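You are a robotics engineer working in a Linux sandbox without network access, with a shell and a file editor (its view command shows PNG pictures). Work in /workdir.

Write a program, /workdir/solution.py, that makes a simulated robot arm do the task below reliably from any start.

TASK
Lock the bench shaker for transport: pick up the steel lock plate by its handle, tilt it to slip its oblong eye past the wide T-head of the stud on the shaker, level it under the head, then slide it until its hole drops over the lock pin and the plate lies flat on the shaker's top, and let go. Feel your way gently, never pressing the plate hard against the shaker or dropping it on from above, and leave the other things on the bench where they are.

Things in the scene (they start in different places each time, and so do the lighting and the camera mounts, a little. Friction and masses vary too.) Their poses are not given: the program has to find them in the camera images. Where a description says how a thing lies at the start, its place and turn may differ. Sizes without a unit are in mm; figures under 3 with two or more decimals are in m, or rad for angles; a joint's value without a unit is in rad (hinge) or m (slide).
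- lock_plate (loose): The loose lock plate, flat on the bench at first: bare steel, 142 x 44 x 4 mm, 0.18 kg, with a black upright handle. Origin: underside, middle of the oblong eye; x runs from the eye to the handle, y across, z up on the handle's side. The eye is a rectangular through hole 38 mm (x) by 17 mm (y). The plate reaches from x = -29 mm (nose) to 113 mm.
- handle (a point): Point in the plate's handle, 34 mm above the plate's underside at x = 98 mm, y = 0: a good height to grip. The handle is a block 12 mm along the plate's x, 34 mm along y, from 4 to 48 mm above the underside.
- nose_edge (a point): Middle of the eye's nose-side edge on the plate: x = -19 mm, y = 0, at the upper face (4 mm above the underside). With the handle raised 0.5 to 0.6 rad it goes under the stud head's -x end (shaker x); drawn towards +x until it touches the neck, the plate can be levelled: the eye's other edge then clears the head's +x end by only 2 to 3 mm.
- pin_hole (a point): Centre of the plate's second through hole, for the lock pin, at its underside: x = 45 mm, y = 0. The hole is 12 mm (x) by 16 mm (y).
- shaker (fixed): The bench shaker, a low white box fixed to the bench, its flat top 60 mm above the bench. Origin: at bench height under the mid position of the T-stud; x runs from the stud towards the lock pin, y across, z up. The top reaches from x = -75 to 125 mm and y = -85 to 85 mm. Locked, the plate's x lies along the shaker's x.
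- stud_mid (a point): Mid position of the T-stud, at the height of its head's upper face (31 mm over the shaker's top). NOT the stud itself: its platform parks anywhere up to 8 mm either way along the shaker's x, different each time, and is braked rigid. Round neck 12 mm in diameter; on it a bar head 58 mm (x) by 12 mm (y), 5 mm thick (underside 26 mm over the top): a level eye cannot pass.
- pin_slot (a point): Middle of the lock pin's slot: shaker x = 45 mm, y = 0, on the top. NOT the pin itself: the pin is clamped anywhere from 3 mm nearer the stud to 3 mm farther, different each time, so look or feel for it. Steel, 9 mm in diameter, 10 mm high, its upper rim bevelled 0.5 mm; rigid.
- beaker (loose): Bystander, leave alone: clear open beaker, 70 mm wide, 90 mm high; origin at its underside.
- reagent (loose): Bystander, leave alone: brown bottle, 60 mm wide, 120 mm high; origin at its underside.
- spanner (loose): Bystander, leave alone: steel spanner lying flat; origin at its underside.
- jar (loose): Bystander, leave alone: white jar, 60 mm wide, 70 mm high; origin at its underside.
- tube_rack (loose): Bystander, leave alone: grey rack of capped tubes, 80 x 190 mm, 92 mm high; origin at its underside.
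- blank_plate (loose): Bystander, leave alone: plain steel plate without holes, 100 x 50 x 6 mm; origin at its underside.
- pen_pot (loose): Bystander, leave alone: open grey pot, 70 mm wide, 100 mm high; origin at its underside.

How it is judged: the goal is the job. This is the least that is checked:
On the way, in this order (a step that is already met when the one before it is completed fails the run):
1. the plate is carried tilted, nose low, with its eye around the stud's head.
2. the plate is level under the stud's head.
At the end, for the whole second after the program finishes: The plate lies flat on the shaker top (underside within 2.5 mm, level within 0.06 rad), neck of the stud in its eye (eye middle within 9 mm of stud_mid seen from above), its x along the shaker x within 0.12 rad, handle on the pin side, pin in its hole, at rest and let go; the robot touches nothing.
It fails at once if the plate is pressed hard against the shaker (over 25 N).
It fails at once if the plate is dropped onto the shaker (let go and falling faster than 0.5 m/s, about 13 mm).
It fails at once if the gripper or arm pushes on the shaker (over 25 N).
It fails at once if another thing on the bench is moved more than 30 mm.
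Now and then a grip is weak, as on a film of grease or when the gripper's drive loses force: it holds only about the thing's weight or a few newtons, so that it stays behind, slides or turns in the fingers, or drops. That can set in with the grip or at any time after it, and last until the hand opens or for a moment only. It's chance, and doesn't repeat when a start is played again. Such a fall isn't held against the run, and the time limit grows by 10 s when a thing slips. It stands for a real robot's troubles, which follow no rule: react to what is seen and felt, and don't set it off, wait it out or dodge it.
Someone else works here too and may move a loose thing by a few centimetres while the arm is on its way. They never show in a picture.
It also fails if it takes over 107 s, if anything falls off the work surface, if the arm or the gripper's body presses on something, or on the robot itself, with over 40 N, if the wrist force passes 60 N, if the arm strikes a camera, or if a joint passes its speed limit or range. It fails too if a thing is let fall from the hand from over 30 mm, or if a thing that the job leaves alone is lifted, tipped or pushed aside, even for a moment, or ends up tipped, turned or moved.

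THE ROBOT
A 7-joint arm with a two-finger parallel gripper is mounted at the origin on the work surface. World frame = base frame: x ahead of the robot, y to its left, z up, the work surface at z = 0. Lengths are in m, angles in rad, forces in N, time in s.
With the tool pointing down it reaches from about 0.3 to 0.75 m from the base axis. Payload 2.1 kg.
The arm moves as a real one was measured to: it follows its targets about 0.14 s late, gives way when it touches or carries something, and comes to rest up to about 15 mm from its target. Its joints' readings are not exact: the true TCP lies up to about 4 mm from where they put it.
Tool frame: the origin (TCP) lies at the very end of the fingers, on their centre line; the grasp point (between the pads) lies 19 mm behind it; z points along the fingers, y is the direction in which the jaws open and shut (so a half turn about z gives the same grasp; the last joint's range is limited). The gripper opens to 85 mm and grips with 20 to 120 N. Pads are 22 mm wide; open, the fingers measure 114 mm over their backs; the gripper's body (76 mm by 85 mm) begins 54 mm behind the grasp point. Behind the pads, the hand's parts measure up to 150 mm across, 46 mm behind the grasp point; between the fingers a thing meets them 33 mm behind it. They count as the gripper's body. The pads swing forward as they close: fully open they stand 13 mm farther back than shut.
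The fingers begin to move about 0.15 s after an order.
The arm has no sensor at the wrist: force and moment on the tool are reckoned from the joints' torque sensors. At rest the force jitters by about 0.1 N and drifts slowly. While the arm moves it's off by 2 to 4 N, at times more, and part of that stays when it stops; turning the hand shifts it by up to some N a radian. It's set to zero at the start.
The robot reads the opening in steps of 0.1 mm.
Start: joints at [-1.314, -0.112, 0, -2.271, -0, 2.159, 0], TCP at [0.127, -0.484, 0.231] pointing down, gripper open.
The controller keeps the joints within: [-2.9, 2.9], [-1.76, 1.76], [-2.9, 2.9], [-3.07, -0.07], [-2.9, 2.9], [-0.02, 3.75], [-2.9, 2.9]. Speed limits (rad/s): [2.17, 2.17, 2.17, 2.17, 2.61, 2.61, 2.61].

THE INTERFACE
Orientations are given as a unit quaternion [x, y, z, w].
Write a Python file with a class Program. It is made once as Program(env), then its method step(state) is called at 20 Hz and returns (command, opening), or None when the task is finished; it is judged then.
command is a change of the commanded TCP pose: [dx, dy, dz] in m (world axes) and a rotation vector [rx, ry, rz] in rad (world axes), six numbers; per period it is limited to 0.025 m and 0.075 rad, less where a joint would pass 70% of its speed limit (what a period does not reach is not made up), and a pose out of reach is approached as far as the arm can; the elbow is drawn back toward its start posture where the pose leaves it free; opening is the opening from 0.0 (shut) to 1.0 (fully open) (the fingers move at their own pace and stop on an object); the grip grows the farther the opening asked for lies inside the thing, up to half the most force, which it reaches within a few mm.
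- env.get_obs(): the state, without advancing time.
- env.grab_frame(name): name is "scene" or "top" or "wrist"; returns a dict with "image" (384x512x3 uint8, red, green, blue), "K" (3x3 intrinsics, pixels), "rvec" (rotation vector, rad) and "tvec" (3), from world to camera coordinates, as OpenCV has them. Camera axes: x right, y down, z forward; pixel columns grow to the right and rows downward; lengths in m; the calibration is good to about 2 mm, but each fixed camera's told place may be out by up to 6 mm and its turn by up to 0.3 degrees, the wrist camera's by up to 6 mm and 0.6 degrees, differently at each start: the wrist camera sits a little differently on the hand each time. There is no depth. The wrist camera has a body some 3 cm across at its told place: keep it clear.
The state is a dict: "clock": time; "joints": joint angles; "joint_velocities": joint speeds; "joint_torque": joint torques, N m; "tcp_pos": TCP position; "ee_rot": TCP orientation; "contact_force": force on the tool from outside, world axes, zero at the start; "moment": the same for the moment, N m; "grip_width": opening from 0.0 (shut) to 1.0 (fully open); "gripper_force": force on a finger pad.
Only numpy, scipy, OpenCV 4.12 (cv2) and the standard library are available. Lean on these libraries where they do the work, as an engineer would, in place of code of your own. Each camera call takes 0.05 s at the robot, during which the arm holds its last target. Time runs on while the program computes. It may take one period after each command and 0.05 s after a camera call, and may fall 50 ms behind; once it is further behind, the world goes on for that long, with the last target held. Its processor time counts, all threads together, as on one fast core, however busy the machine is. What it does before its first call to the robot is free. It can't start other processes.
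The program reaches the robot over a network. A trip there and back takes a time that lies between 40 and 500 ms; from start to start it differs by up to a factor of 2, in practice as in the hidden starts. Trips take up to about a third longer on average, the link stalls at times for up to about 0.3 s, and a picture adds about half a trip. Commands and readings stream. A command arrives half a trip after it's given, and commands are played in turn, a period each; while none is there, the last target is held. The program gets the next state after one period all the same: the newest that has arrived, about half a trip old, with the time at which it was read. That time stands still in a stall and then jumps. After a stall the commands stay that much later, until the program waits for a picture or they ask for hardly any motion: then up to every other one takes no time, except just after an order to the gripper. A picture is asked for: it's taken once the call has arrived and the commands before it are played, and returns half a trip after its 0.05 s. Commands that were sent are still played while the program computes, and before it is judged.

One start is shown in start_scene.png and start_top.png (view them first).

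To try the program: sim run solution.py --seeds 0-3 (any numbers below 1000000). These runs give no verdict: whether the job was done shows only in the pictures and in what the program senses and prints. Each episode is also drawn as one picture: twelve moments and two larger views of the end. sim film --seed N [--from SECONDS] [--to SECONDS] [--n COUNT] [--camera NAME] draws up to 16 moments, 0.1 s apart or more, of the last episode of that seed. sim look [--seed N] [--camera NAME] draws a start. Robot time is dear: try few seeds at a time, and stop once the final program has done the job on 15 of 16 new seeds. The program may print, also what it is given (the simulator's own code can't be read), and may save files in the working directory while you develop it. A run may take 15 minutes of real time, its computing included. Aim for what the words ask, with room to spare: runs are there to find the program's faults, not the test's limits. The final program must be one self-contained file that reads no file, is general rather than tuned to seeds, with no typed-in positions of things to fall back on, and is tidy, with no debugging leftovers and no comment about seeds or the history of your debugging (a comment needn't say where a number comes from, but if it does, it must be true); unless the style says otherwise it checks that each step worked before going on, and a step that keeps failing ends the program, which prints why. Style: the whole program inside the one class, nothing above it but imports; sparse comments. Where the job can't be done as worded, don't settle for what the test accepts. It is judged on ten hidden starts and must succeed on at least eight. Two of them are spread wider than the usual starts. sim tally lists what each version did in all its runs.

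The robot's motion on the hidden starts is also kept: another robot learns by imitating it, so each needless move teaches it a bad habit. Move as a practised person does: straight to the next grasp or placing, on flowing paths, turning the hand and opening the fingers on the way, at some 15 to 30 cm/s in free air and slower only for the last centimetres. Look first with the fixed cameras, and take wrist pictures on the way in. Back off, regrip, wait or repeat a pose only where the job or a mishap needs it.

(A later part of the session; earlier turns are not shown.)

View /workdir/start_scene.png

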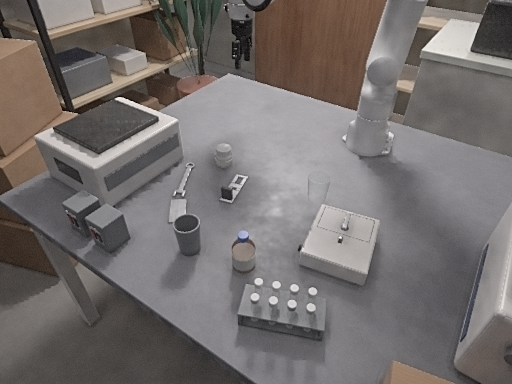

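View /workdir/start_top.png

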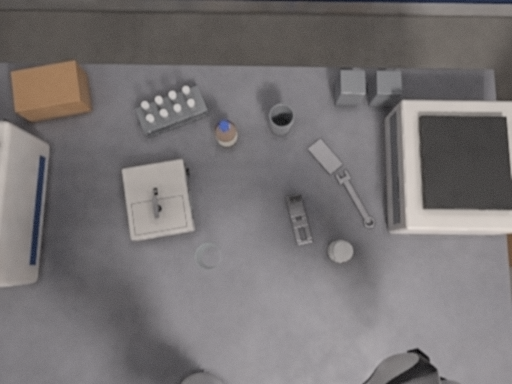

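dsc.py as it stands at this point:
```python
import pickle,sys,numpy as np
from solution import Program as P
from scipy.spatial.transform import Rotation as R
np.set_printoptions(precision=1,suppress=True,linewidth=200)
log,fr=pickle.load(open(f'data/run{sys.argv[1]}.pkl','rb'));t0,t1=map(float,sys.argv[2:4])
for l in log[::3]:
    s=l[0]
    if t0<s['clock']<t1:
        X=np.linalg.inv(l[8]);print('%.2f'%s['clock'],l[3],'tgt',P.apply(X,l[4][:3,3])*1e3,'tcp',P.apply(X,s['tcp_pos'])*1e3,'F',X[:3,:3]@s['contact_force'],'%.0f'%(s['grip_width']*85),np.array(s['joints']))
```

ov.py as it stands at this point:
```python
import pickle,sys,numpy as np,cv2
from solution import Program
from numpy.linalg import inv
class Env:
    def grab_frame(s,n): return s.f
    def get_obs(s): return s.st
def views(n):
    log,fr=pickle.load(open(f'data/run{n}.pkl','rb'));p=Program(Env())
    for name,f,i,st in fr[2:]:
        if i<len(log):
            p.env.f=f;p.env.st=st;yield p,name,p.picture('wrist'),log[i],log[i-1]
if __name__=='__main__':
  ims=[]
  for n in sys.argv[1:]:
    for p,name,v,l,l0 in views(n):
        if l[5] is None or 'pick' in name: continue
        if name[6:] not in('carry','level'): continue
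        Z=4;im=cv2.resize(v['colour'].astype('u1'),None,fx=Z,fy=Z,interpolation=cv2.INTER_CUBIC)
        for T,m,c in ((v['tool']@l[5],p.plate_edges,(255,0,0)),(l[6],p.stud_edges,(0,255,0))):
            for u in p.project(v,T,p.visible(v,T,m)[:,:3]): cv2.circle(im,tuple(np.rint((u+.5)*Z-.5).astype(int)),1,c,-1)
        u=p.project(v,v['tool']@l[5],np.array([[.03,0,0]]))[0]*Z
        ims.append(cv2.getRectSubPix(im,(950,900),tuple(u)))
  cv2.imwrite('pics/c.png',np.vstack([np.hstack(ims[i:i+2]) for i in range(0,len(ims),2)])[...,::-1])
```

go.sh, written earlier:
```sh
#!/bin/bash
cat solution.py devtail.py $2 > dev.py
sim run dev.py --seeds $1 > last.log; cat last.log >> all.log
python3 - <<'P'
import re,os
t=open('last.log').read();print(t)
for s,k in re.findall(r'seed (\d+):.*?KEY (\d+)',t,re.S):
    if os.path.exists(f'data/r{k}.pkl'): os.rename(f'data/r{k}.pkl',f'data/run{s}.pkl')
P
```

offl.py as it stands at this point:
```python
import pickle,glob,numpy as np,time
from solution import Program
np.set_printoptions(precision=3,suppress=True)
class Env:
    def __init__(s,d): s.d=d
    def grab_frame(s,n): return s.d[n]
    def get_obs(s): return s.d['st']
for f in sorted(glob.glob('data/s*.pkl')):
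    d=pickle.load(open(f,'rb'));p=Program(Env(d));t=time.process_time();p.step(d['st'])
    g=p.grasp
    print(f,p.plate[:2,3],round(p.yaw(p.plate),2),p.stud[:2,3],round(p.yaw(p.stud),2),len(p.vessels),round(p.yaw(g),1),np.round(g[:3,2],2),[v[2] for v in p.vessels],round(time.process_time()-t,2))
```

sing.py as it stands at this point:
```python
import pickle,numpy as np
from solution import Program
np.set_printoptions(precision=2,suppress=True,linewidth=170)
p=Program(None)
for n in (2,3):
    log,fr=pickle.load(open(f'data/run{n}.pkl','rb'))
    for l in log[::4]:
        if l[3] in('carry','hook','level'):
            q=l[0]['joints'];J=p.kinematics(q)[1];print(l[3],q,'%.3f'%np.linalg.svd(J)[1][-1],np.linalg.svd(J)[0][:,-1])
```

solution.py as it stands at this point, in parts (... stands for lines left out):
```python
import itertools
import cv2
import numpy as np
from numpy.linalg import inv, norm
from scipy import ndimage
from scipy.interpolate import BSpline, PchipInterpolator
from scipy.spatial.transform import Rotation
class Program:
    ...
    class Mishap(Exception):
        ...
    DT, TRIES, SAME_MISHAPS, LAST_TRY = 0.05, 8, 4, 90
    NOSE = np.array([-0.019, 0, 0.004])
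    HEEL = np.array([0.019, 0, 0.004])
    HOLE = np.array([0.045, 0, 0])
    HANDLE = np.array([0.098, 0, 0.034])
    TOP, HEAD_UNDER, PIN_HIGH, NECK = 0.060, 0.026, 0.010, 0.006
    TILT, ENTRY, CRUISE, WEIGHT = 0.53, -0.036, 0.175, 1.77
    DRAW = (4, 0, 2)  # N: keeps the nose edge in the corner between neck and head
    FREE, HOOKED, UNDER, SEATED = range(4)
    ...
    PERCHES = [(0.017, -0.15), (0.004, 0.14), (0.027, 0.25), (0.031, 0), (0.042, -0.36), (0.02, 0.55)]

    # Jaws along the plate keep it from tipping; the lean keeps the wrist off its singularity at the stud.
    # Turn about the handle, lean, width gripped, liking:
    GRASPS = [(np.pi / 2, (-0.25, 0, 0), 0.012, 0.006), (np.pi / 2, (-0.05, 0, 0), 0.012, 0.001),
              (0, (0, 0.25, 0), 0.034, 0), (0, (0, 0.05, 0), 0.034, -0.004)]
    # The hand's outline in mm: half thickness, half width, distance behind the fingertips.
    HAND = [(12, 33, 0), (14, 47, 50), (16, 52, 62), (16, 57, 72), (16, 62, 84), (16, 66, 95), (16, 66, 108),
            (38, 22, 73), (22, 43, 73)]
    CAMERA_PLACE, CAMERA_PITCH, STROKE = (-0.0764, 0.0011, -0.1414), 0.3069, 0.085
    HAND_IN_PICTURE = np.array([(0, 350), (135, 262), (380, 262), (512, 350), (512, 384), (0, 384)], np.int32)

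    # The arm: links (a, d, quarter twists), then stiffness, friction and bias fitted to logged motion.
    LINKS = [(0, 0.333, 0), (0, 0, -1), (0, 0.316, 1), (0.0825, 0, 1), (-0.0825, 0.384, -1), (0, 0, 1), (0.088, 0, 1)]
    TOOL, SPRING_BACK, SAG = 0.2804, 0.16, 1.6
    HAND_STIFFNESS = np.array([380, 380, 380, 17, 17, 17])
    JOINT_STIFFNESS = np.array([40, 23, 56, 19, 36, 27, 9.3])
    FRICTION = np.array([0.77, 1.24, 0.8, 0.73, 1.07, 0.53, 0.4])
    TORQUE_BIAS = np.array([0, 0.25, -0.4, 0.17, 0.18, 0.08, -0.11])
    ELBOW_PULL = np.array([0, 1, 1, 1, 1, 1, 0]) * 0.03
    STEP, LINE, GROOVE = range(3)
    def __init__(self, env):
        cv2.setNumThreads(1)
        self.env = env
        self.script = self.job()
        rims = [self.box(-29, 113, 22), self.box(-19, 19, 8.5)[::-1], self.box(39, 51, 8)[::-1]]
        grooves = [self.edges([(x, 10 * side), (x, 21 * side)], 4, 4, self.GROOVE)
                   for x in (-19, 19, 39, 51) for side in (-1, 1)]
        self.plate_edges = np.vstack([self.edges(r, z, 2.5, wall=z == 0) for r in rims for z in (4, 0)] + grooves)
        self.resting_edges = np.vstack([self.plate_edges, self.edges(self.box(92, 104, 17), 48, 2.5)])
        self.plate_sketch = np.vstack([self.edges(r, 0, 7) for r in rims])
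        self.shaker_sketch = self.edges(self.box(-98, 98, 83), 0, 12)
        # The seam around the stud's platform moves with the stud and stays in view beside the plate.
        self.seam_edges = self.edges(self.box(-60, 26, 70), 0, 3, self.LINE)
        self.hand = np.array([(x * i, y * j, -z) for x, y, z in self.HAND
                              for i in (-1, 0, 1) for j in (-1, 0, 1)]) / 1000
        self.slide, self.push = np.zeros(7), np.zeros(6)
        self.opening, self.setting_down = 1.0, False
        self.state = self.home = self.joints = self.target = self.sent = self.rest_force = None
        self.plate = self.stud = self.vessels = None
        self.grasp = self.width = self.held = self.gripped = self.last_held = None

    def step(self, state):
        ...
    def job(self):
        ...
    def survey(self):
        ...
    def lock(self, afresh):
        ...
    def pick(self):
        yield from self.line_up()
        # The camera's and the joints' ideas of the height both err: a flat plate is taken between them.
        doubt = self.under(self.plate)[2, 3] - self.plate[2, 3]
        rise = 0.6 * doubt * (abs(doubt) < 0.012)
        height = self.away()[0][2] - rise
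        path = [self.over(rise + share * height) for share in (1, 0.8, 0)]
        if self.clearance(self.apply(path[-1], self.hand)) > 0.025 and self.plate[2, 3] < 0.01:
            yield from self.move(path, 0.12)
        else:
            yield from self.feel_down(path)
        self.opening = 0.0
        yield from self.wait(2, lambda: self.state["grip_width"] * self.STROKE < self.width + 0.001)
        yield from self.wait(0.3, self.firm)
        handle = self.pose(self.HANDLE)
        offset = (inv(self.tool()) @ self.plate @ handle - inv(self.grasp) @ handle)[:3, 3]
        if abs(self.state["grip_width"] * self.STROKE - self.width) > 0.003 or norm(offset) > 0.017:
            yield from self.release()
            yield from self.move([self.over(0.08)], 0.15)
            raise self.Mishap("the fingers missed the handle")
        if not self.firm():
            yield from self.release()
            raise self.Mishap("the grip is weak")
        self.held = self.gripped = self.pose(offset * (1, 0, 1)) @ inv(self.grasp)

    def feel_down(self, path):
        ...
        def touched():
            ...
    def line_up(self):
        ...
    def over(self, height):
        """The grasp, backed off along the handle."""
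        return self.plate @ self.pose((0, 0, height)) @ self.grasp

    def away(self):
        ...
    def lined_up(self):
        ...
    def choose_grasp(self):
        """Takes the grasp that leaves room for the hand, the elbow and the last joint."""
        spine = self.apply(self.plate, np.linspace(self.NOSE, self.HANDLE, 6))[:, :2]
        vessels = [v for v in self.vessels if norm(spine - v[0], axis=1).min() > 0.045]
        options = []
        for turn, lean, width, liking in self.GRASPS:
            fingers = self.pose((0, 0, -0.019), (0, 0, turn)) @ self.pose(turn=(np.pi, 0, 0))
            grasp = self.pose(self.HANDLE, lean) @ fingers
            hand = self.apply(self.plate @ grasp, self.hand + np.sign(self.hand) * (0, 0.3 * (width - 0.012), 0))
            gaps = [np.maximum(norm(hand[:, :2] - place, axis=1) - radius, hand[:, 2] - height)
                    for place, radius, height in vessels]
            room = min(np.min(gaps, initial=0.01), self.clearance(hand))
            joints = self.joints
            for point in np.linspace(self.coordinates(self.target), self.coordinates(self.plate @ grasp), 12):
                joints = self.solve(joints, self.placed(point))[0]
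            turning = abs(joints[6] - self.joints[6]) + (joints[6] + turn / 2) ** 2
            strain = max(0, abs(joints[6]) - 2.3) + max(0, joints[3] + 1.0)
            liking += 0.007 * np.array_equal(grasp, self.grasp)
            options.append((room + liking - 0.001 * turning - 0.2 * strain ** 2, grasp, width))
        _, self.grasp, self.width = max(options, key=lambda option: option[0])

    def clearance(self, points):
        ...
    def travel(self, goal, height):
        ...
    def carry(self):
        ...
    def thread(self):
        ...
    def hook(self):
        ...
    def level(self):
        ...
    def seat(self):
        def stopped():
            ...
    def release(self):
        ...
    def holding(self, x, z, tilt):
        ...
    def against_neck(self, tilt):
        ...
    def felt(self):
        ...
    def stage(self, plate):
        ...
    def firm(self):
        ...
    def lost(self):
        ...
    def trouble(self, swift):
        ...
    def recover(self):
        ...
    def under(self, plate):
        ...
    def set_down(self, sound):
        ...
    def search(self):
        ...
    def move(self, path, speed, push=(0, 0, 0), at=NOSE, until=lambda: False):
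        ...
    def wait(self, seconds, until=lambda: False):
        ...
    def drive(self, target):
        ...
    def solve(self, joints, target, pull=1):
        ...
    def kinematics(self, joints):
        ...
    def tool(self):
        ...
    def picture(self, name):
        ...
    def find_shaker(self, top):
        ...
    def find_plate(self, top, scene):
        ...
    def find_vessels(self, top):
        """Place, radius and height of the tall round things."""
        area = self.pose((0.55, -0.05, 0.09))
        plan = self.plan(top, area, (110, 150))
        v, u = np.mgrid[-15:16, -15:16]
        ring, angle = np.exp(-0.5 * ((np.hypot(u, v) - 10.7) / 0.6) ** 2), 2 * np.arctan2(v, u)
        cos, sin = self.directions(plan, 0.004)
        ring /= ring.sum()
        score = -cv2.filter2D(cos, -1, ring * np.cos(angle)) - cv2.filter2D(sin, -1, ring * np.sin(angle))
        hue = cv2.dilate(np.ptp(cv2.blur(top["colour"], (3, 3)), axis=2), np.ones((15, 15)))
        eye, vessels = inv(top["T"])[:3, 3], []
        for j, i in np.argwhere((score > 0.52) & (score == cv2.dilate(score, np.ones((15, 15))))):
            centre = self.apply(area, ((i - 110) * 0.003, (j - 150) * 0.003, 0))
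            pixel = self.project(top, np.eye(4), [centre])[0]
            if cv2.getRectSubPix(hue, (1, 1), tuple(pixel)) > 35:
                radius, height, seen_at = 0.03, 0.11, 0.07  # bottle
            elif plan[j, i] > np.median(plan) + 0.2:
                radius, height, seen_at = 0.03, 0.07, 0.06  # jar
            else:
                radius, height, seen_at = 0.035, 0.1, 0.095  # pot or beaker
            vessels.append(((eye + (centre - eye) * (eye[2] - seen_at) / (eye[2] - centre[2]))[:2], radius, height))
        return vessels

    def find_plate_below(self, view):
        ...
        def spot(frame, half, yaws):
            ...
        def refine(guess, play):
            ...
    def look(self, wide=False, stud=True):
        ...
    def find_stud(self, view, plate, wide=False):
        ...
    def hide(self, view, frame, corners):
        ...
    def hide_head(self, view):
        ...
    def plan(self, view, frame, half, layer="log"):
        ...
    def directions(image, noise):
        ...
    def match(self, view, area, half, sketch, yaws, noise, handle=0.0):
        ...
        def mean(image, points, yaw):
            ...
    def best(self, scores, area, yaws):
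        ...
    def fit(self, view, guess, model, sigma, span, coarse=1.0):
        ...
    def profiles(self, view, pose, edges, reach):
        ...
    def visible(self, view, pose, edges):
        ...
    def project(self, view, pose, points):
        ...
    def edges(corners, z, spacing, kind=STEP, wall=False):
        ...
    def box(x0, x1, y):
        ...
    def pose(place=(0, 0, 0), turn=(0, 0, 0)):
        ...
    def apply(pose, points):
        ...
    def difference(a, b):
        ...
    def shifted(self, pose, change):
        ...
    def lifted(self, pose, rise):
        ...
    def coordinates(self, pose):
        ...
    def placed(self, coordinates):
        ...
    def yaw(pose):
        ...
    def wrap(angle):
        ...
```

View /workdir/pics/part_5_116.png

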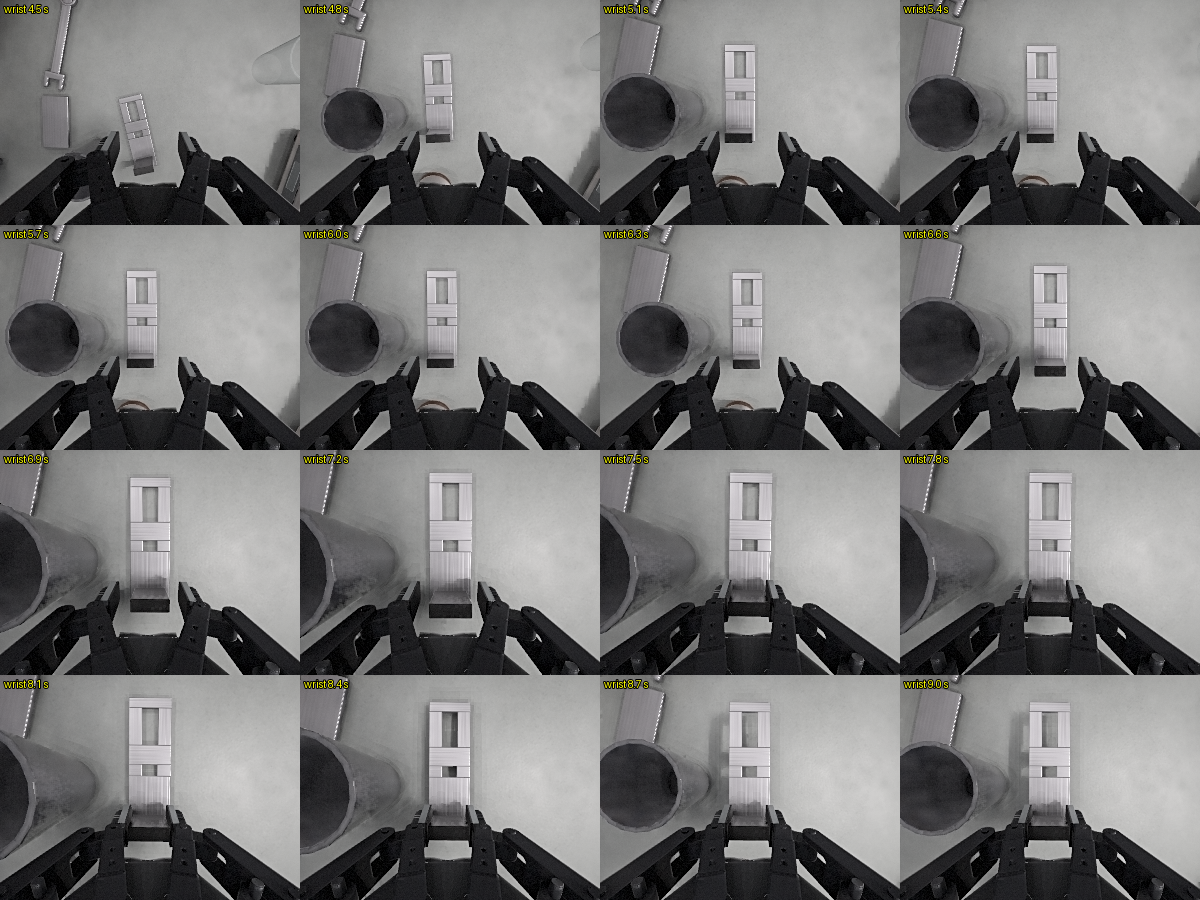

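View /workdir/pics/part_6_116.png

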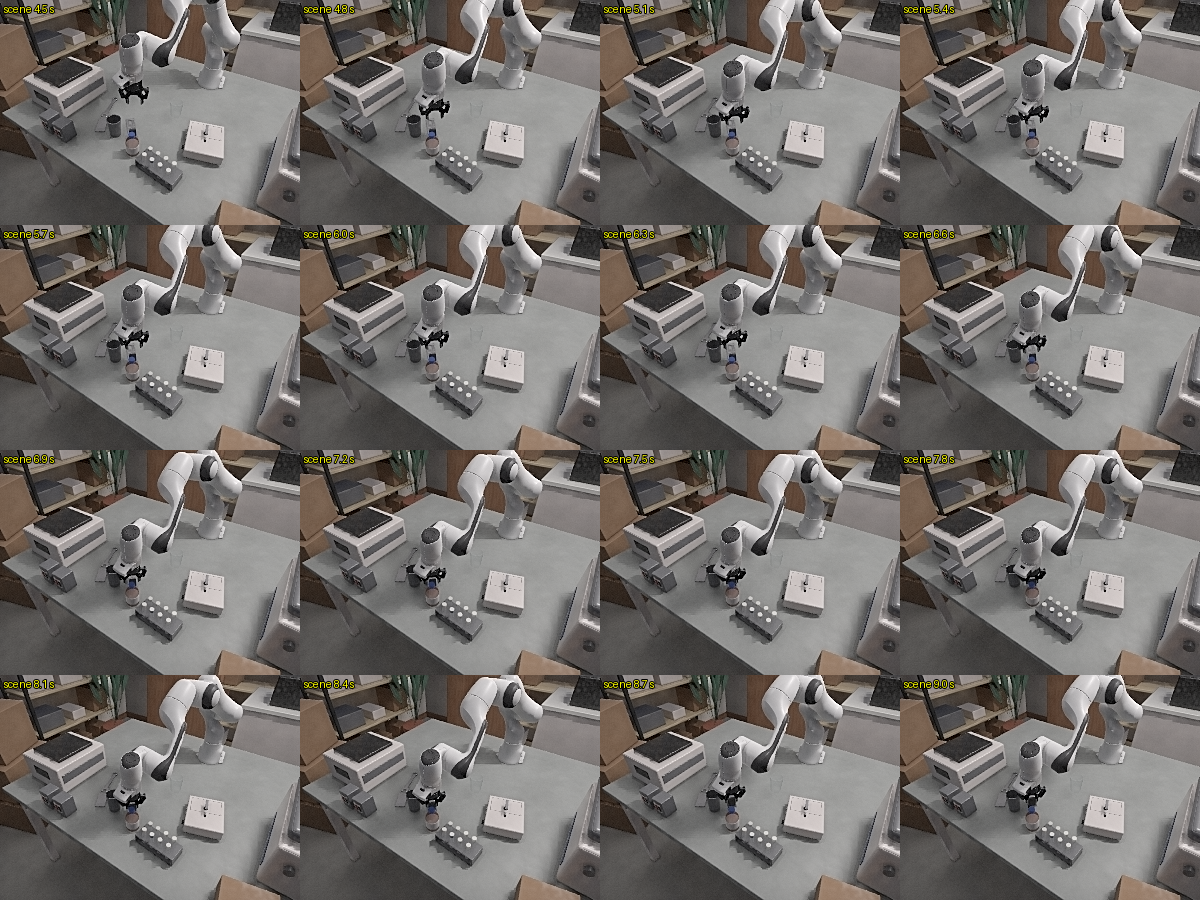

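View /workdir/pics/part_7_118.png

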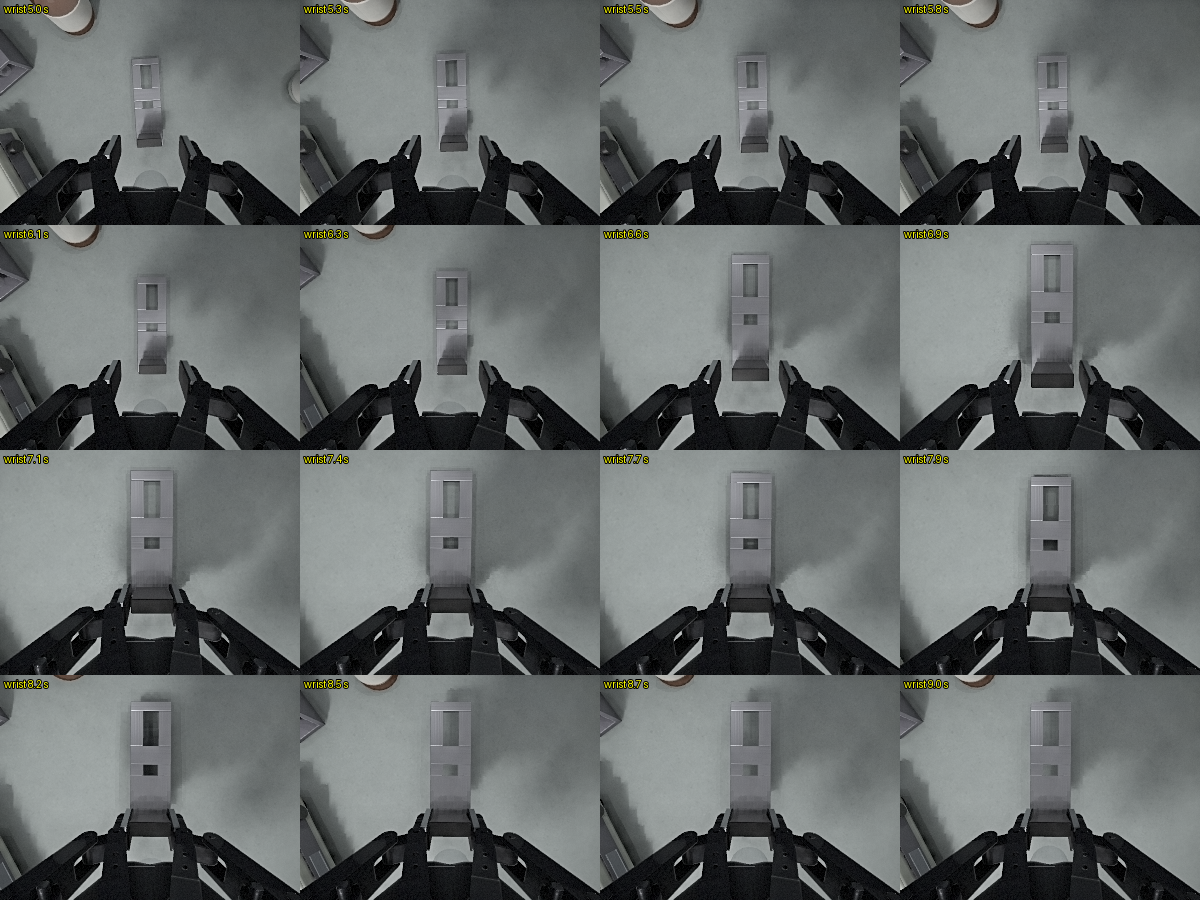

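```bash
cd /workdir; export OMP_NUM_THREADS=1; for n in 116 118 113; do cat > inj.py <<E
# $n
Dev=Program
class Program(Dev):
    def lock(s,afresh):
        yield from s.carry()
        s.script=iter(());yield None
    def choose_grasp(s):
        super().choose_grasp();print('grasp',s.yaw(s.grasp),s.grasp[:3,2]*100,[(s.apply(inv(s.plate),(*v[0],0))[:2]*1e3,v[2]) for v in s.vessels])
E
./go.sh $n inj.py | grep -v -e KEY -e drawn; sim tally | tail -2|head -1; done; sim tally | tail -4
```

```text
seed 116: ran (12.37 s, 0.46 s of it while the program computed)
  peaks (forces smoothed over 0.04 s; joint_speed as a share of its limit): {'wrist_N': 4.72, 'joint_speed': 0.39}
  printed:
    grasp 0.0 [-24.7  -0.  -96.9] [(array([-285.2,   38.3]), 0.07), (array([ 63. , -83.6]), 0.1), (array([187.3,  -7.9]), 0.11), (array([-25.7, 258.5]), 0.1)]
    10.8 carry nose [-37.1   3.5  61.5] rot [  15.9 -526.4   30.5] F [-3.   6.3 -1.2] grip 60 33.1
1 run

version 14, solution.py as it stands: 16 runs, on seeds 108-123; peak wrist force 8 N, highest fall 0 mm, largest shift of a thing to be left alone 5 mm
seed 118: ran (13.23 s, 0.48 s of it while the program computed)
  peaks (forces smoothed over 0.04 s; joint_speed as a share of its limit): {'wrist_N': 4.58, 'joint_speed': 0.45}; upsets: ['lock_plate was moved 15 mm at 4.1 s']
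  printed:
    grasp 0.0 [-24.7  -0.  -96.9] [(array([ 44.5, 259.2]), 0.07), (array([-235.5,  -10.6]), 0.1), (array([-171.5,  -54.4]), 0.1), (array([7.6, 6.3]), 0.1), (array([-76.7, -99.7]), 0.11), (array([73.8, 11.1]), 0.1), (array([200.4,   4.3]), 0.1)]
    11.7 carry nose [-37.5  -1.2  61.4] rot [  -3.3 -518.8  -19.9] F [-1.5  0.7 -1.3] grip 60 33.1
1 run

version 15, dev.py: 1 runs, on seeds 116; peak wrist force 5 N, highest fall 0 mm, largest shift of a thing to be left alone 5 mm
seed 113: ran (10.74 s, 0.48 s of it while the program computed)
  peaks (forces smoothed over 0.04 s; joint_speed as a share of its limit): {'wrist_N': 3.58, 'joint_speed': 0.32}
  printed:
    grasp 1.5707963267948966 [  0.   -5.  -99.9] [(array([ 273.5, -294.4]), 0.07), (array([116.6,  85.4]), 0.1), (array([18. , 93.4]), 0.11), (array([-152.3, -120.7]), 0.1)]
    9.2 carry nose [-41.3  -0.8  56.9] rot [  12.3 -521.1   18.3] F [-4.3 -4.6 -3.2] grip 60 11.3
1 run

version 16, dev.py: 1 runs, on seeds 118; peak wrist force 5 N, highest fall 0 mm, largest shift of a thing to be left alone 0 mm
version 14, solution.py as it stands: 16 runs, on seeds 108-123; peak wrist force 8 N, highest fall 0 mm, largest shift of a thing to be left alone 5 mm
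version 15, dev.py: 1 runs, on seeds 116; peak wrist force 5 N, highest fall 0 mm, largest shift of a thing to be left alone 5 mm
version 16, dev.py: 1 runs, on seeds 118; peak wrist force 5 N, highest fall 0 mm, largest shift of a thing to be left alone 0 mm
version 17, dev.py: 1 runs, on seeds 113; peak wrist force 4 N, highest fall 0 mm, largest shift of a thing to be left alone 0 mm
```

```bash
cd /workdir; export OMP_NUM_THREADS=1; python3 dsc.py 116 4 10 | cut -c1-100; sim film --seed 116 --from 6.4 --to 9.4 --n 4 --camera top;  python3 - <<'E'
import pickle,numpy as np,cv2
from solution import Program as P
from numpy.linalg import inv
log,fr=pickle.load(open('data/run116.pkl','rb'))
from ov import Env
p=P(Env());V={}
for name,f,i,st in fr[:3]:
    p.env.f=f;p.env.st=st;V[name.split(':')[0]]=p.picture(name.split(':')[0])
ves=p.find_vessels(V['top']);ims=[]
for k,v in V.items():
    im=cv2.resize(v['colour'].astype('u1'),None,fx=4,fy=4,interpolation=cv2.INTER_CUBIC)
    for c,r,h in ves:
        for z in (0,h):
            a=np.linspace(0,6.28,40)
            for u in p.project(v,np.eye(4),np.c_[c[0]+r*np.cos(a),c[1]+r*np.sin(a),a*0+z]): cv2.circle(im,tuple(np.rint((u+.5)*4-.5).astype(int)),1,(255,0,0),-1)
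    u=p.project(v,log[60][8],[p.HANDLE])[0]*4
    ims.append(cv2.getRectSubPix(im,(600,600),tuple(u)) if k!='wrist' else cv2.resize(im,(800,600)))
cv2.imwrite('pics/c.png',np.hstack(ims)[...,::-1])
E
```

View /workdir/pics/c.png

```text
4.10 pick tgt [ 83.6   2.  107.2] tcp [-80.3  41.5 172.7] F [-1.2  4.5 -1.4] 57 [-0.7  0.3  0.3 -2. 
4.26 pick tgt [93.1  0.1 89.1] tcp [-40.   32.9 163.2] F [-0.3  5.2  2.1] 57 [-0.6  0.3  0.3 -1.9 -0
4.40 pick tgt [93.3 -0.  85.6] tcp [ -3.8  25.4 153.1] F [-1.6  5.6 -0.3] 57 [-0.5  0.4  0.3 -1.8 -0
5.42 pick tgt [95.1  7.6 88.5] tcp [94.2 12.9 84.9] F [-2.2  5.3  0.4] 57 [-0.3  0.7  0.3 -1.5 -0.4 
5.48 pick tgt [93.9  2.5 82.2] tcp [94.2 12.9 85. ] F [-2.2  5.5  0.5] 57 [-0.3  0.7  0.3 -1.5 -0.4 
5.48 pick tgt [93.4  0.5 66.5] tcp [94.2 12.9 85. ] F [-2.2  5.5  0.5] 57 [-0.3  0.7  0.3 -1.5 -0.4 
5.86 pick tgt [93.3  0.1 49.1] tcp [94.3 12.9 85. ] F [-2.3  5.3  0.2] 57 [-0.3  0.7  0.3 -1.5 -0.4 
6.00 pick tgt [93.3  0.  32.3] tcp [94.3 12.9 85. ] F [-2.5  5.4  0.1] 57 [-0.3  0.7  0.3 -1.5 -0.4 
6.17 pick tgt [93.3  0.  20.7] tcp [93.7 10.5 86.5] F [-1.6  6.3 -0.7] 57 [-0.3  0.7  0.2 -1.5 -0.4 
6.30 pick tgt [93.3  0.  17.5] tcp [92.7  5.9 87.2] F [0.4 6.3 0.7] 57 [-0.3  0.7  0.2 -1.4 -0.4  2.
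6.47 pick tgt [93.3 -0.  17.4] tcp [91.8  1.5 76. ] F [-1.9  5.8 -0.2] 57 [-0.3  0.8  0.2 -1.4 -0.4 
6.54 pick tgt [93.3 -0.  17.4] tcp [91.7  1.  68. ] F [-0.   5.2 -1. ] 57 [-0.3  0.8  0.2 -1.4 -0.4 
6.78 pick tgt [93.3 -0.  17.4] tcp [93.2  0.9 39.5] F [-1.   5.2 -0.1] 57 [-0.2  0.8  0.1 -1.4 -0.3 
6.92 pick tgt [93.3 -0.  17.4] tcp [92.7  1.3 24.2] F [-0.9  7.  -1.3] 57 [-0.2  0.8  0.1 -1.4 -0.3 
7.08 pick tgt [93.3 -0.  17.4] tcp [92.   1.1 14.4] F [-1.2  5.7 -0.7] 57 [-0.2  0.8  0.1 -1.4 -0.3 
7.20 pick tgt [93.3 -0.  17.4] tcp [92.1  0.9 13.9] F [-1.4  5.8  0.4] 56 [-0.2  0.8  0.1 -1.4 -0.3 
7.36 pick tgt [93.3 -0.  17.4] tcp [92.8  0.9 15.2] F [-1.1  5.7 -0.8] 34 [-0.2  0.8  0.1 -1.4 -0.3 
7.49 carry tgt [93.3  0.  20.9] tcp [93.5  0.9 16.3] F [-1.1  5.3 -1.6] 33 [-0.2  0.8  0.1 -1.4 -0.3
7.67 carry tgt [93.3  0.  41.6] tcp [93.1  1.3 15.4] F [-1.4  6.   0.2] 33 [-0.2  0.8  0.1 -1.4 -0.3
7.79 carry tgt [93.4  0.3 79.5] tcp [93.   1.3 15.3] F [-1.1  6.2  0.6] 33 [-0.2  0.8  0.1 -1.4 -0.3
7.89 carry tgt [ 94.1   1.7 120.9] tcp [93.   1.2 15.4] F [-1.2  6.3  0.7] 33 [-0.2  0.8  0.1 -1.4 -
8.12 carry tgt [ 96.9   7.2 161.8] tcp [92.9  1.1 15.5] F [-1.2  6.1 -0.4] 33 [-0.2  0.8  0.  -1.4 -
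8.28 carry tgt [106.7  26.8 196.2] tcp [93.1  0.2 18.4] F [-1.3  6.1 -1.9] 33 [-0.2  0.8  0.  -1.4 -
8.40 carry tgt [123.8  60.9 211.4] tcp [92.8 -0.  27. ] F [-1.6  6.2 -4. ] 33 [-0.2  0.8  0.  -1.4 -
8.56 carry tgt [142.2  97.5 217.7] tcp [92.6 -0.7 55.8] F [-1.6  6.3 -2.9] 33 [-0.1  0.8  0.  -1.4 -
8.72 carry tgt [160.6 134.4 221.2] tcp [ 94.3  -1.8 102.3] F [-1.6  5.3 -2. ] 33 [-0.1  0.7  0.  -1.
8.87 carry tgt [179.2 171.4 222.8] tcp [ 97.1   1.9 148.4] F [-2.3  3.5 -0.4] 33 [-0.1  0.7  0.  -1.
9.00 carry tgt [197.7 208.4 222.5] tcp [105.9  12.3 183.6] F [-1.9  5.4 -0.9] 33 [-0.1  0.6  0.  -1.
9.15 carry tgt [216.3 245.4 219.9] tcp [123.   35.9 209.8] F [-0.7  4.9 -1.2] 33 [-0.1  0.5  0.  -1.
9.30 carry tgt [234.5 281.8 213.6] tcp [144.3  70.7 220.5] F [-0.7  5.3 -0.7] 33 [-0.1  0.4  0.  -1.
9.47 carry tgt [248.4 309.5 200.8] tcp [167.4 113.6 223.4] F [-0.8  5.8 -0.6] 33 [-0.   0.3  0.  -1.
9.63 carry tgt [251.5 315.8 189.4] tcp [188.  156.4 224.3] F [ 0.1  5.6 -2.6] 33 [ 0.   0.3  0.1 -1.
9.72 carry tgt [251.5 315.8 188.2] tcp [198.9 179.8 224.7] F [-0.2  4.8 -1. ] 33 [ 0.   0.2  0.1 -1.
picture: /workdir/pics/part_8_116.png
```

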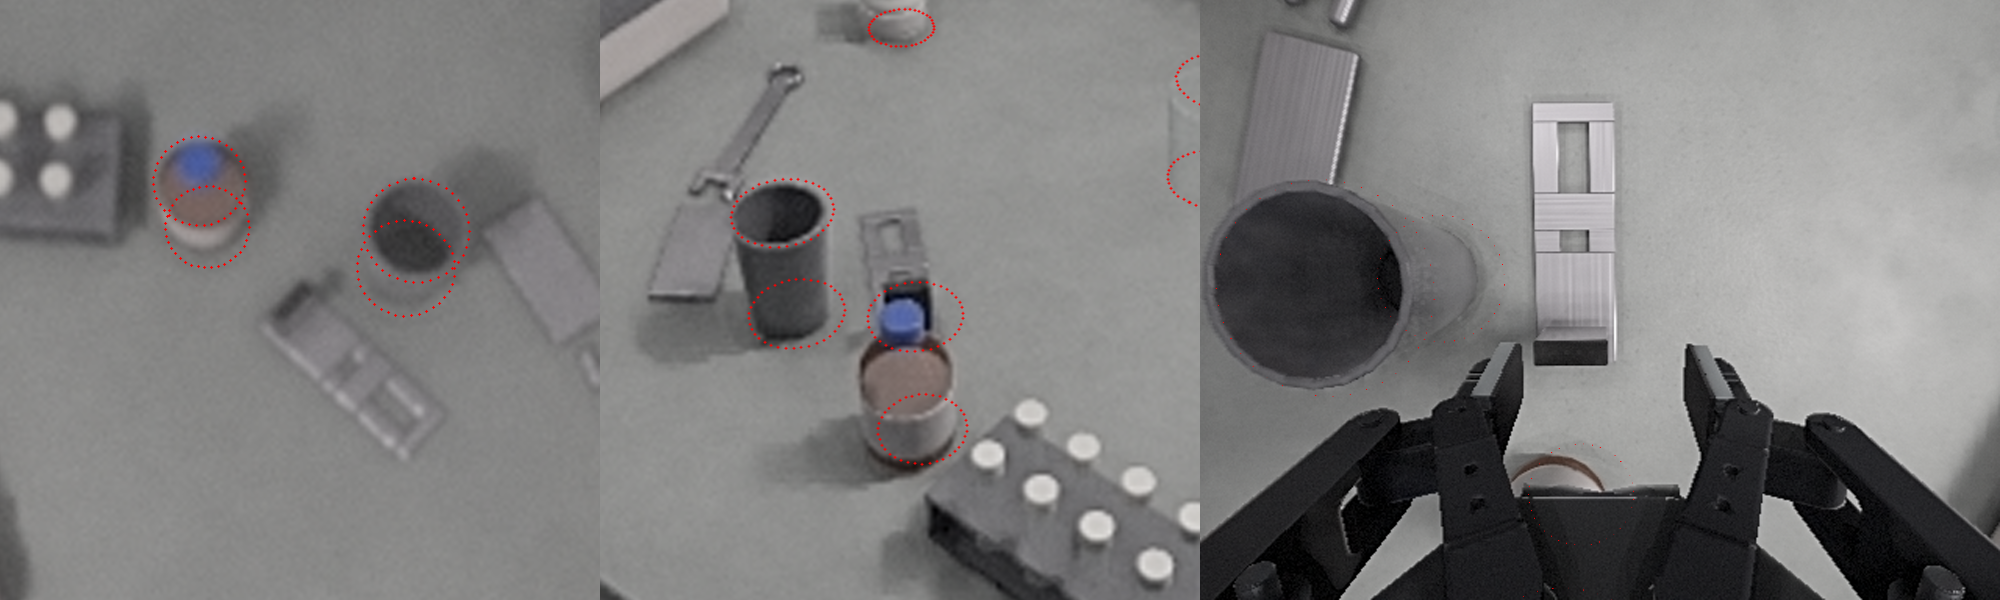

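```bash
cd /workdir; export OMP_NUM_THREADS=1; sim film --seed 116 --from 6.4 --to 9.4 --n 16 --camera wrist; python3 - <<'E'
import cv2,glob,numpy as np
a=cv2.imread('pics/look_12.png');out=[]
for f in sorted(glob.glob('pics/film_*_116.png')):
    b=cv2.imread(f)[675:,600:];A=cv2.resize(a,(600,450),interpolation=cv2.INTER_CUBIC)
    g=lambda x:cv2.GaussianBlur(np.log(cv2.cvtColor(x,6).astype('f4')+5),(0,0),.7)
    A0,B=g(A),g(b);A0-=cv2.GaussianBlur(A0,(0,0),4);B-=cv2.GaussianBlur(B,(0,0),4)
    m=np.zeros(A0.shape,'u1');m[20:400,360:590]=1;m[20:80,200:]=1
    W=cv2.findTransformECC(B,A0,np.eye(2,3,dtype='f4'),cv2.MOTION_AFFINE,(3,100,1e-6),m)[1]
    A0=cv2.warpAffine(A0,W,(600,450),flags=cv2.INTER_CUBIC|cv2.WARP_INVERSE_MAP)
    for n,(x,y,r) in dict(pot=(334,148,20),bottle=(273,137,16),rack=(205,128,25),blank=(374,165,20),jar=(408,294,20),beaker=(259,284,20)).items():
        c=lambda I:I[y-r:y+r,x-r:x+r].copy()
        try: print(n,np.round(cv2.findTransformECC(c(A0),c(B),np.eye(2,3,dtype='f4'),cv2.MOTION_TRANSLATION,(3,100,1e-6),None,1)[1][:,2]*2.5,1),end=' ')
        except Exception as e: print(n,'?')
    print()
E
```

View /workdir/pics/part_9_116.png

```text
picture: /workdir/pics/part_9_116.png
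Traceback (most recent call last):
  File "<stdin>", line 8, in <module>
cv2.error: OpenCV(4.12.0) /io/opencv/modules/video/src/ecc.cpp:589: error: (-7:Iterations do not converge) The algorithm stopped before its convergence. The correlation is going to be minimized. Images may be uncorrelated or non-overlapped in function 'findTransformECC'
```

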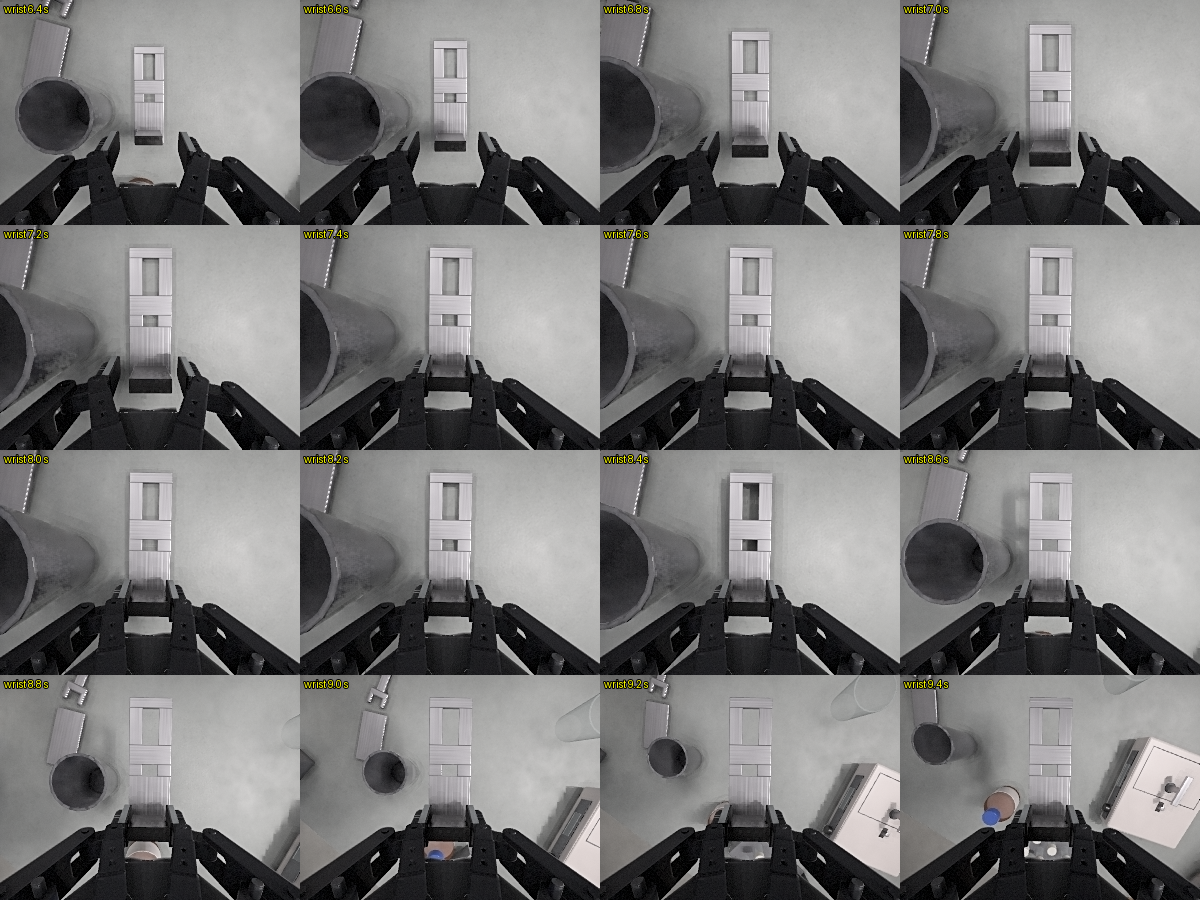

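```bash
cd /workdir; export OMP_NUM_THREADS=1; cat > inj.py <<E
Dev=Program
class Program(Dev):
    def lock(s,afresh):
        yield from s.wait(.3)
        s.picture('scene');s.picture('wrist')
        yield from s.carry()
        s.picture('scene');s.picture('top')
        s.script=iter(());yield None
E
./go.sh 116 inj.py | grep -v -e KEY -e drawn; python3 - <<'E'
import pickle,numpy as np,cv2
log,fr=pickle.load(open('data/run116.pkl','rb'))
S=[f[1]['image'] for f in fr if f[0].startswith('scene')];T=[f[1]['image'] for f in fr if f[0].startswith('top')]
z=lambda im,x,y:cv2.resize(im[y:y+110,x:x+90],None,fx=6,fy=6,interpolation=cv2.INTER_CUBIC)
d=lambda a,b:np.clip(128+3*(a.astype(int)-b),0,255).astype('u1')
cv2.imwrite('pics/c.png',np.vstack([np.hstack([z(s,170,170) for s in S]),np.hstack([z(d(S[1],S[0]),170,170),z(d(S[2],S[0]),170,170),z(d(T[1],T[0]),215,80)])])[...,::-1])
E
```

View /workdir/pics/c.png

```text
seed 116: ran (15.52 s, 0.47 s of it while the program computed)
  peaks (forces smoothed over 0.04 s; joint_speed as a share of its limit): {'wrist_N': 4.72, 'joint_speed': 0.38}
  printed:
    12.5 carry nose [-37.1   3.5  60.9] rot [  16.2 -528.3   30.6] F [-3.5  6.4 -1.4] grip 60 33.1
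1 run
```

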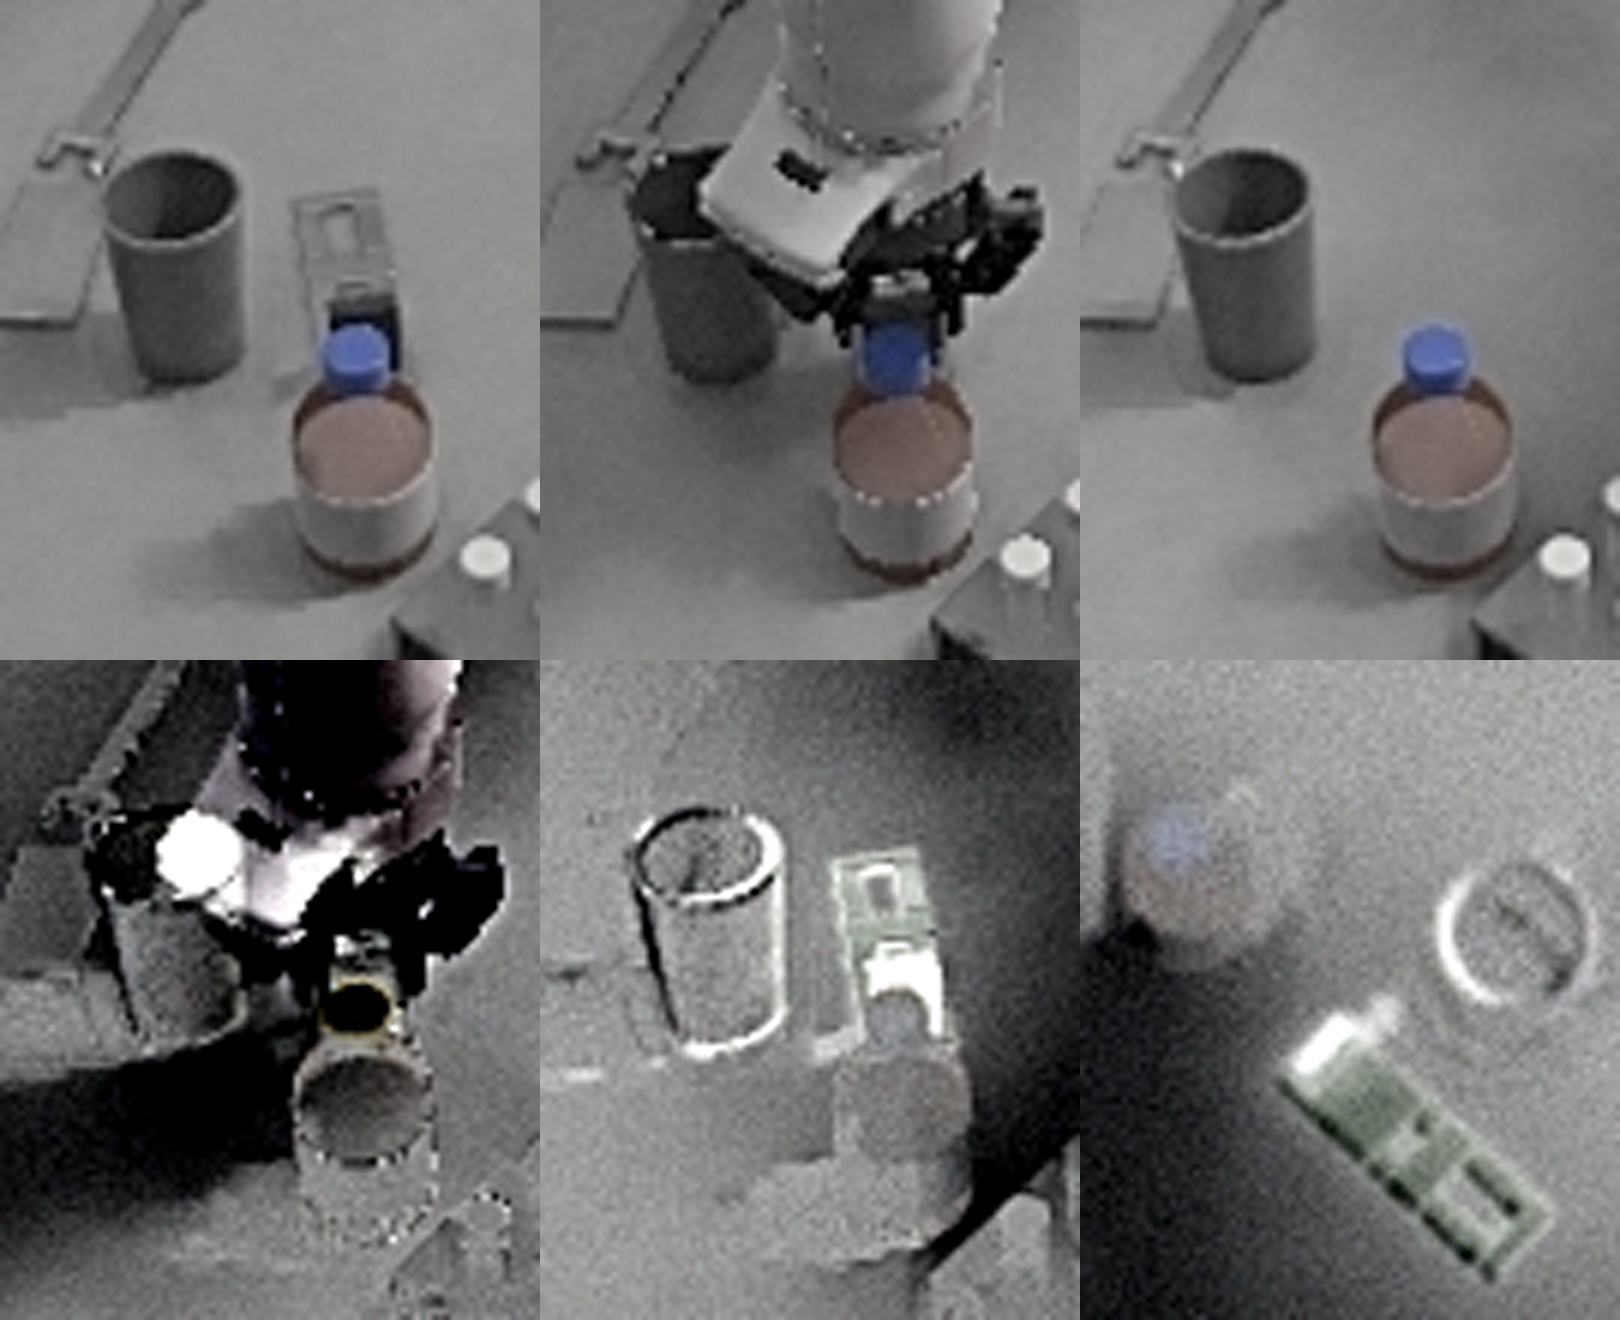

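```bash
cd /workdir; export OMP_NUM_THREADS=1; cp solution.py v4.py; python3 - <<'E'
s=open('solution.py').read()
def r(a,b):
    global s
    assert s.count(a)==1,a
    s=s.replace(a,b)
r('''    HAND = [(12, 33, 0), (14, 47, 50), (16, 52, 62), (16, 57, 72), (16, 62, 84), (16, 66, 95), (16, 66, 108),
            (38, 22, 73), (22, 43, 73)]
''','''    HAND = [(12, 33, 0), (16, 47, 50), (20, 52, 62), (20, 57, 72), (20, 63, 84), (20, 66, 95), (20, 66, 108),
            (38, 22, 73), (22, 43, 73), (38, 22, 90), (38, 22, 110)]
    DODGES = np.array(list(itertools.product((0, -0.0035, 0.0035), (0, -0.0035, 0.0035), (0, 0.008))))
''')
r("self.grasp = self.width = self.held","self.grasp = self.dodge = self.width = self.held")
r("norm(offset) > 0.017","norm(offset) > 0.017 + norm(self.dodge)")
r('''self.plate @ self.pose((0, 0, height)) @ self.grasp''','''self.plate @ self.pose(self.dodge + (0, 0, height)) @ self.grasp''')
a=s[s.index('        spine = self.apply(self.plate'):s.index('        options = []')]
r(a,'')
a=s[s.index('            hand = self.apply(self.plate @ grasp, self.hand + np.sign'):s.index('            joints = self.joints\n            for point')]
r(a,'''            hand = self.apply(grasp, self.hand + np.sign(self.hand) * (0, 0.3 * (width - 0.012), 0))
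            rooms = [self.room(self.apply(self.plate, hand + dodge)) - 0.15 * norm(dodge) for dodge in self.DODGES]
''')
r('''            options.append((room + liking - 0.001 * turning - 0.2 * strain ** 2, grasp, width))
        _, self.grasp, self.width = max(options, key=lambda option: option[0])
''','''            merit = max(rooms) + liking - 0.001 * turning - 0.2 * strain ** 2
            options.append((merit, grasp, self.DODGES[np.argmax(rooms)], width))
        _, self.grasp, self.dodge, self.width = max(options, key=lambda option: option[0])

    def room(self, points):
        """The gap between the points and the vessels or the shaker, as far as it matters."""
        spine = self.apply(self.plate, np.linspace(self.NOSE, self.HANDLE, 6))[:, :2]
        gaps = [np.maximum(norm(points[:, :2] - place, axis=1) - radius, points[:, 2] - height)
                for place, radius, height in self.vessels if norm(spine - place, axis=1).min() > 0.045]
        return min(np.min(gaps, initial=0.012), self.clearance(points))
''')
r('''radius, height, seen_at = 0.03, 0.11, 0.07  # bottle''','''seen_at, cylinders = 0.07, [(0.03, 0.095), (0.018, 0.12)]  # bottle''')
r('''radius, height, seen_at = 0.03, 0.07, 0.06  # jar''','''seen_at, cylinders = 0.06, [(0.03, 0.07)]  # jar''')
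r('''radius, height, seen_at = 0.035, 0.1, 0.095  # pot or beaker''','''seen_at, cylinders = 0.095, [(0.036, 0.1)]  # pot or beaker''')
r('''            vessels.append(((eye + (centre - eye) * (eye[2] - seen_at) / (eye[2] - centre[2]))[:2], radius, height))
''','''            place = eye + (centre - eye) * (eye[2] - seen_at) / (eye[2] - centre[2])
            vessels += [(place[:2], radius, height) for radius, height in cylinders]
''')
open('solution.py','w').write(s)
E
cat > o8.py <<'E'
import pickle,glob,numpy as np
import solution,v4
np.set_printoptions(precision=1,suppress=True)
class Env:
    def __init__(s,d): s.d=d
    def grab_frame(s,n): return s.d[n]
    def get_obs(s): return s.d['st']
D={f:pickle.load(open(f,'rb')) for f in sorted(glob.glob('data/s*.pkl'))}
for n in (102,113,116,118):
    log,fr=pickle.load(open(f'data/run{n}.pkl','rb'));D[n]=dict(top=fr[0][1],scene=fr[1][1],st=fr[0][3])
for f,d in D.items():
    p=solution.Program(Env(d));p.step(d['st']);q=v4.Program(Env(d));q.step(d['st'])
    nm=lambda p:'AB'[p.width<.02]+'%.2f'%np.hypot(*p.grasp[:2,2])
    rm=lambda q:1e3*p.room(p.apply(q.over(0),p.hand+np.sign(p.hand)*(0,.3*(q.width-.012),0)))
    print(f,'old',nm(q),'%.1f'%rm(q),'new',nm(p),'%.1f'%rm(p),p.dodge*1e3)
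E
python3 o8.py
```

```text
data/s00.pkl old A0.05 1.4 new A0.05 5.8 [-3.5  3.5  8. ]
data/s01.pkl old A0.05 10.3 new A0.05 12.0 [-3.5  0.   0. ]
data/s02.pkl old A0.25 12.0 new A0.25 12.0 [0. 0. 0.]
data/s03.pkl old B0.25 12.0 new B0.25 12.0 [0. 0. 0.]
data/s04.pkl old B0.25 12.0 new B0.25 12.0 [0. 0. 0.]
data/s05.pkl old A0.25 12.0 new A0.25 12.0 [0. 0. 0.]
data/s06.pkl old A0.25 12.0 new A0.25 12.0 [0. 0. 0.]
data/s07.pkl old B0.25 2.4 new B0.25 7.3 [3.5 3.5 0. ]
data/s08.pkl old B0.25 12.0 new B0.25 12.0 [0. 0. 0.]
data/s09.pkl old B0.25 12.0 new B0.25 12.0 [0. 0. 0.]
data/s10.pkl old B0.25 12.0 new B0.25 12.0 [0. 0. 0.]
data/s11.pkl old B0.25 12.0 new B0.25 12.0 [0. 0. 0.]
data/s12.pkl old B0.25 12.0 new B0.25 12.0 [0. 0. 0.]
data/s13.pkl old B0.25 12.0 new B0.25 12.0 [0. 0. 0.]
data/s14.pkl old B0.25 12.0 new B0.25 12.0 [0. 0. 0.]
data/s15.pkl old B0.25 12.0 new B0.25 12.0 [0. 0. 0.]
data/s16.pkl old B0.25 7.0 new B0.25 12.0 [-3.5 -3.5  0. ]
data/s17.pkl old B0.25 6.9 new B0.25 12.0 [0. 0. 8.]
data/s18.pkl old B0.05 5.2 new B0.05 9.9 [ 3.5 -3.5  8. ]
data/s19.pkl old A0.25 12.0 new A0.25 12.0 [0. 0. 0.]
data/s20.pkl old B0.25 12.0 new B0.25 12.0 [0. 0. 0.]
data/s21.pkl old B0.25 12.0 new B0.25 12.0 [0. 0. 0.]
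data/s22.pkl old B0.25 12.0 new B0.25 12.0 [0. 0. 0.]
data/s23.pkl old B0.25 12.0 new B0.25 12.0 [0. 0. 0.]
102 old B0.25 12.0 new B0.25 12.0 [0. 0. 0.]
113 old B0.05 8.0 new B0.05 11.9 [ 3.5 -3.5  0. ]
116 old A0.25 -1.0 new B0.25 6.1 [-3.5  3.5  0. ]
118 old A0.25 12.0 new A0.25 12.0 [0. 0. 0.]
```

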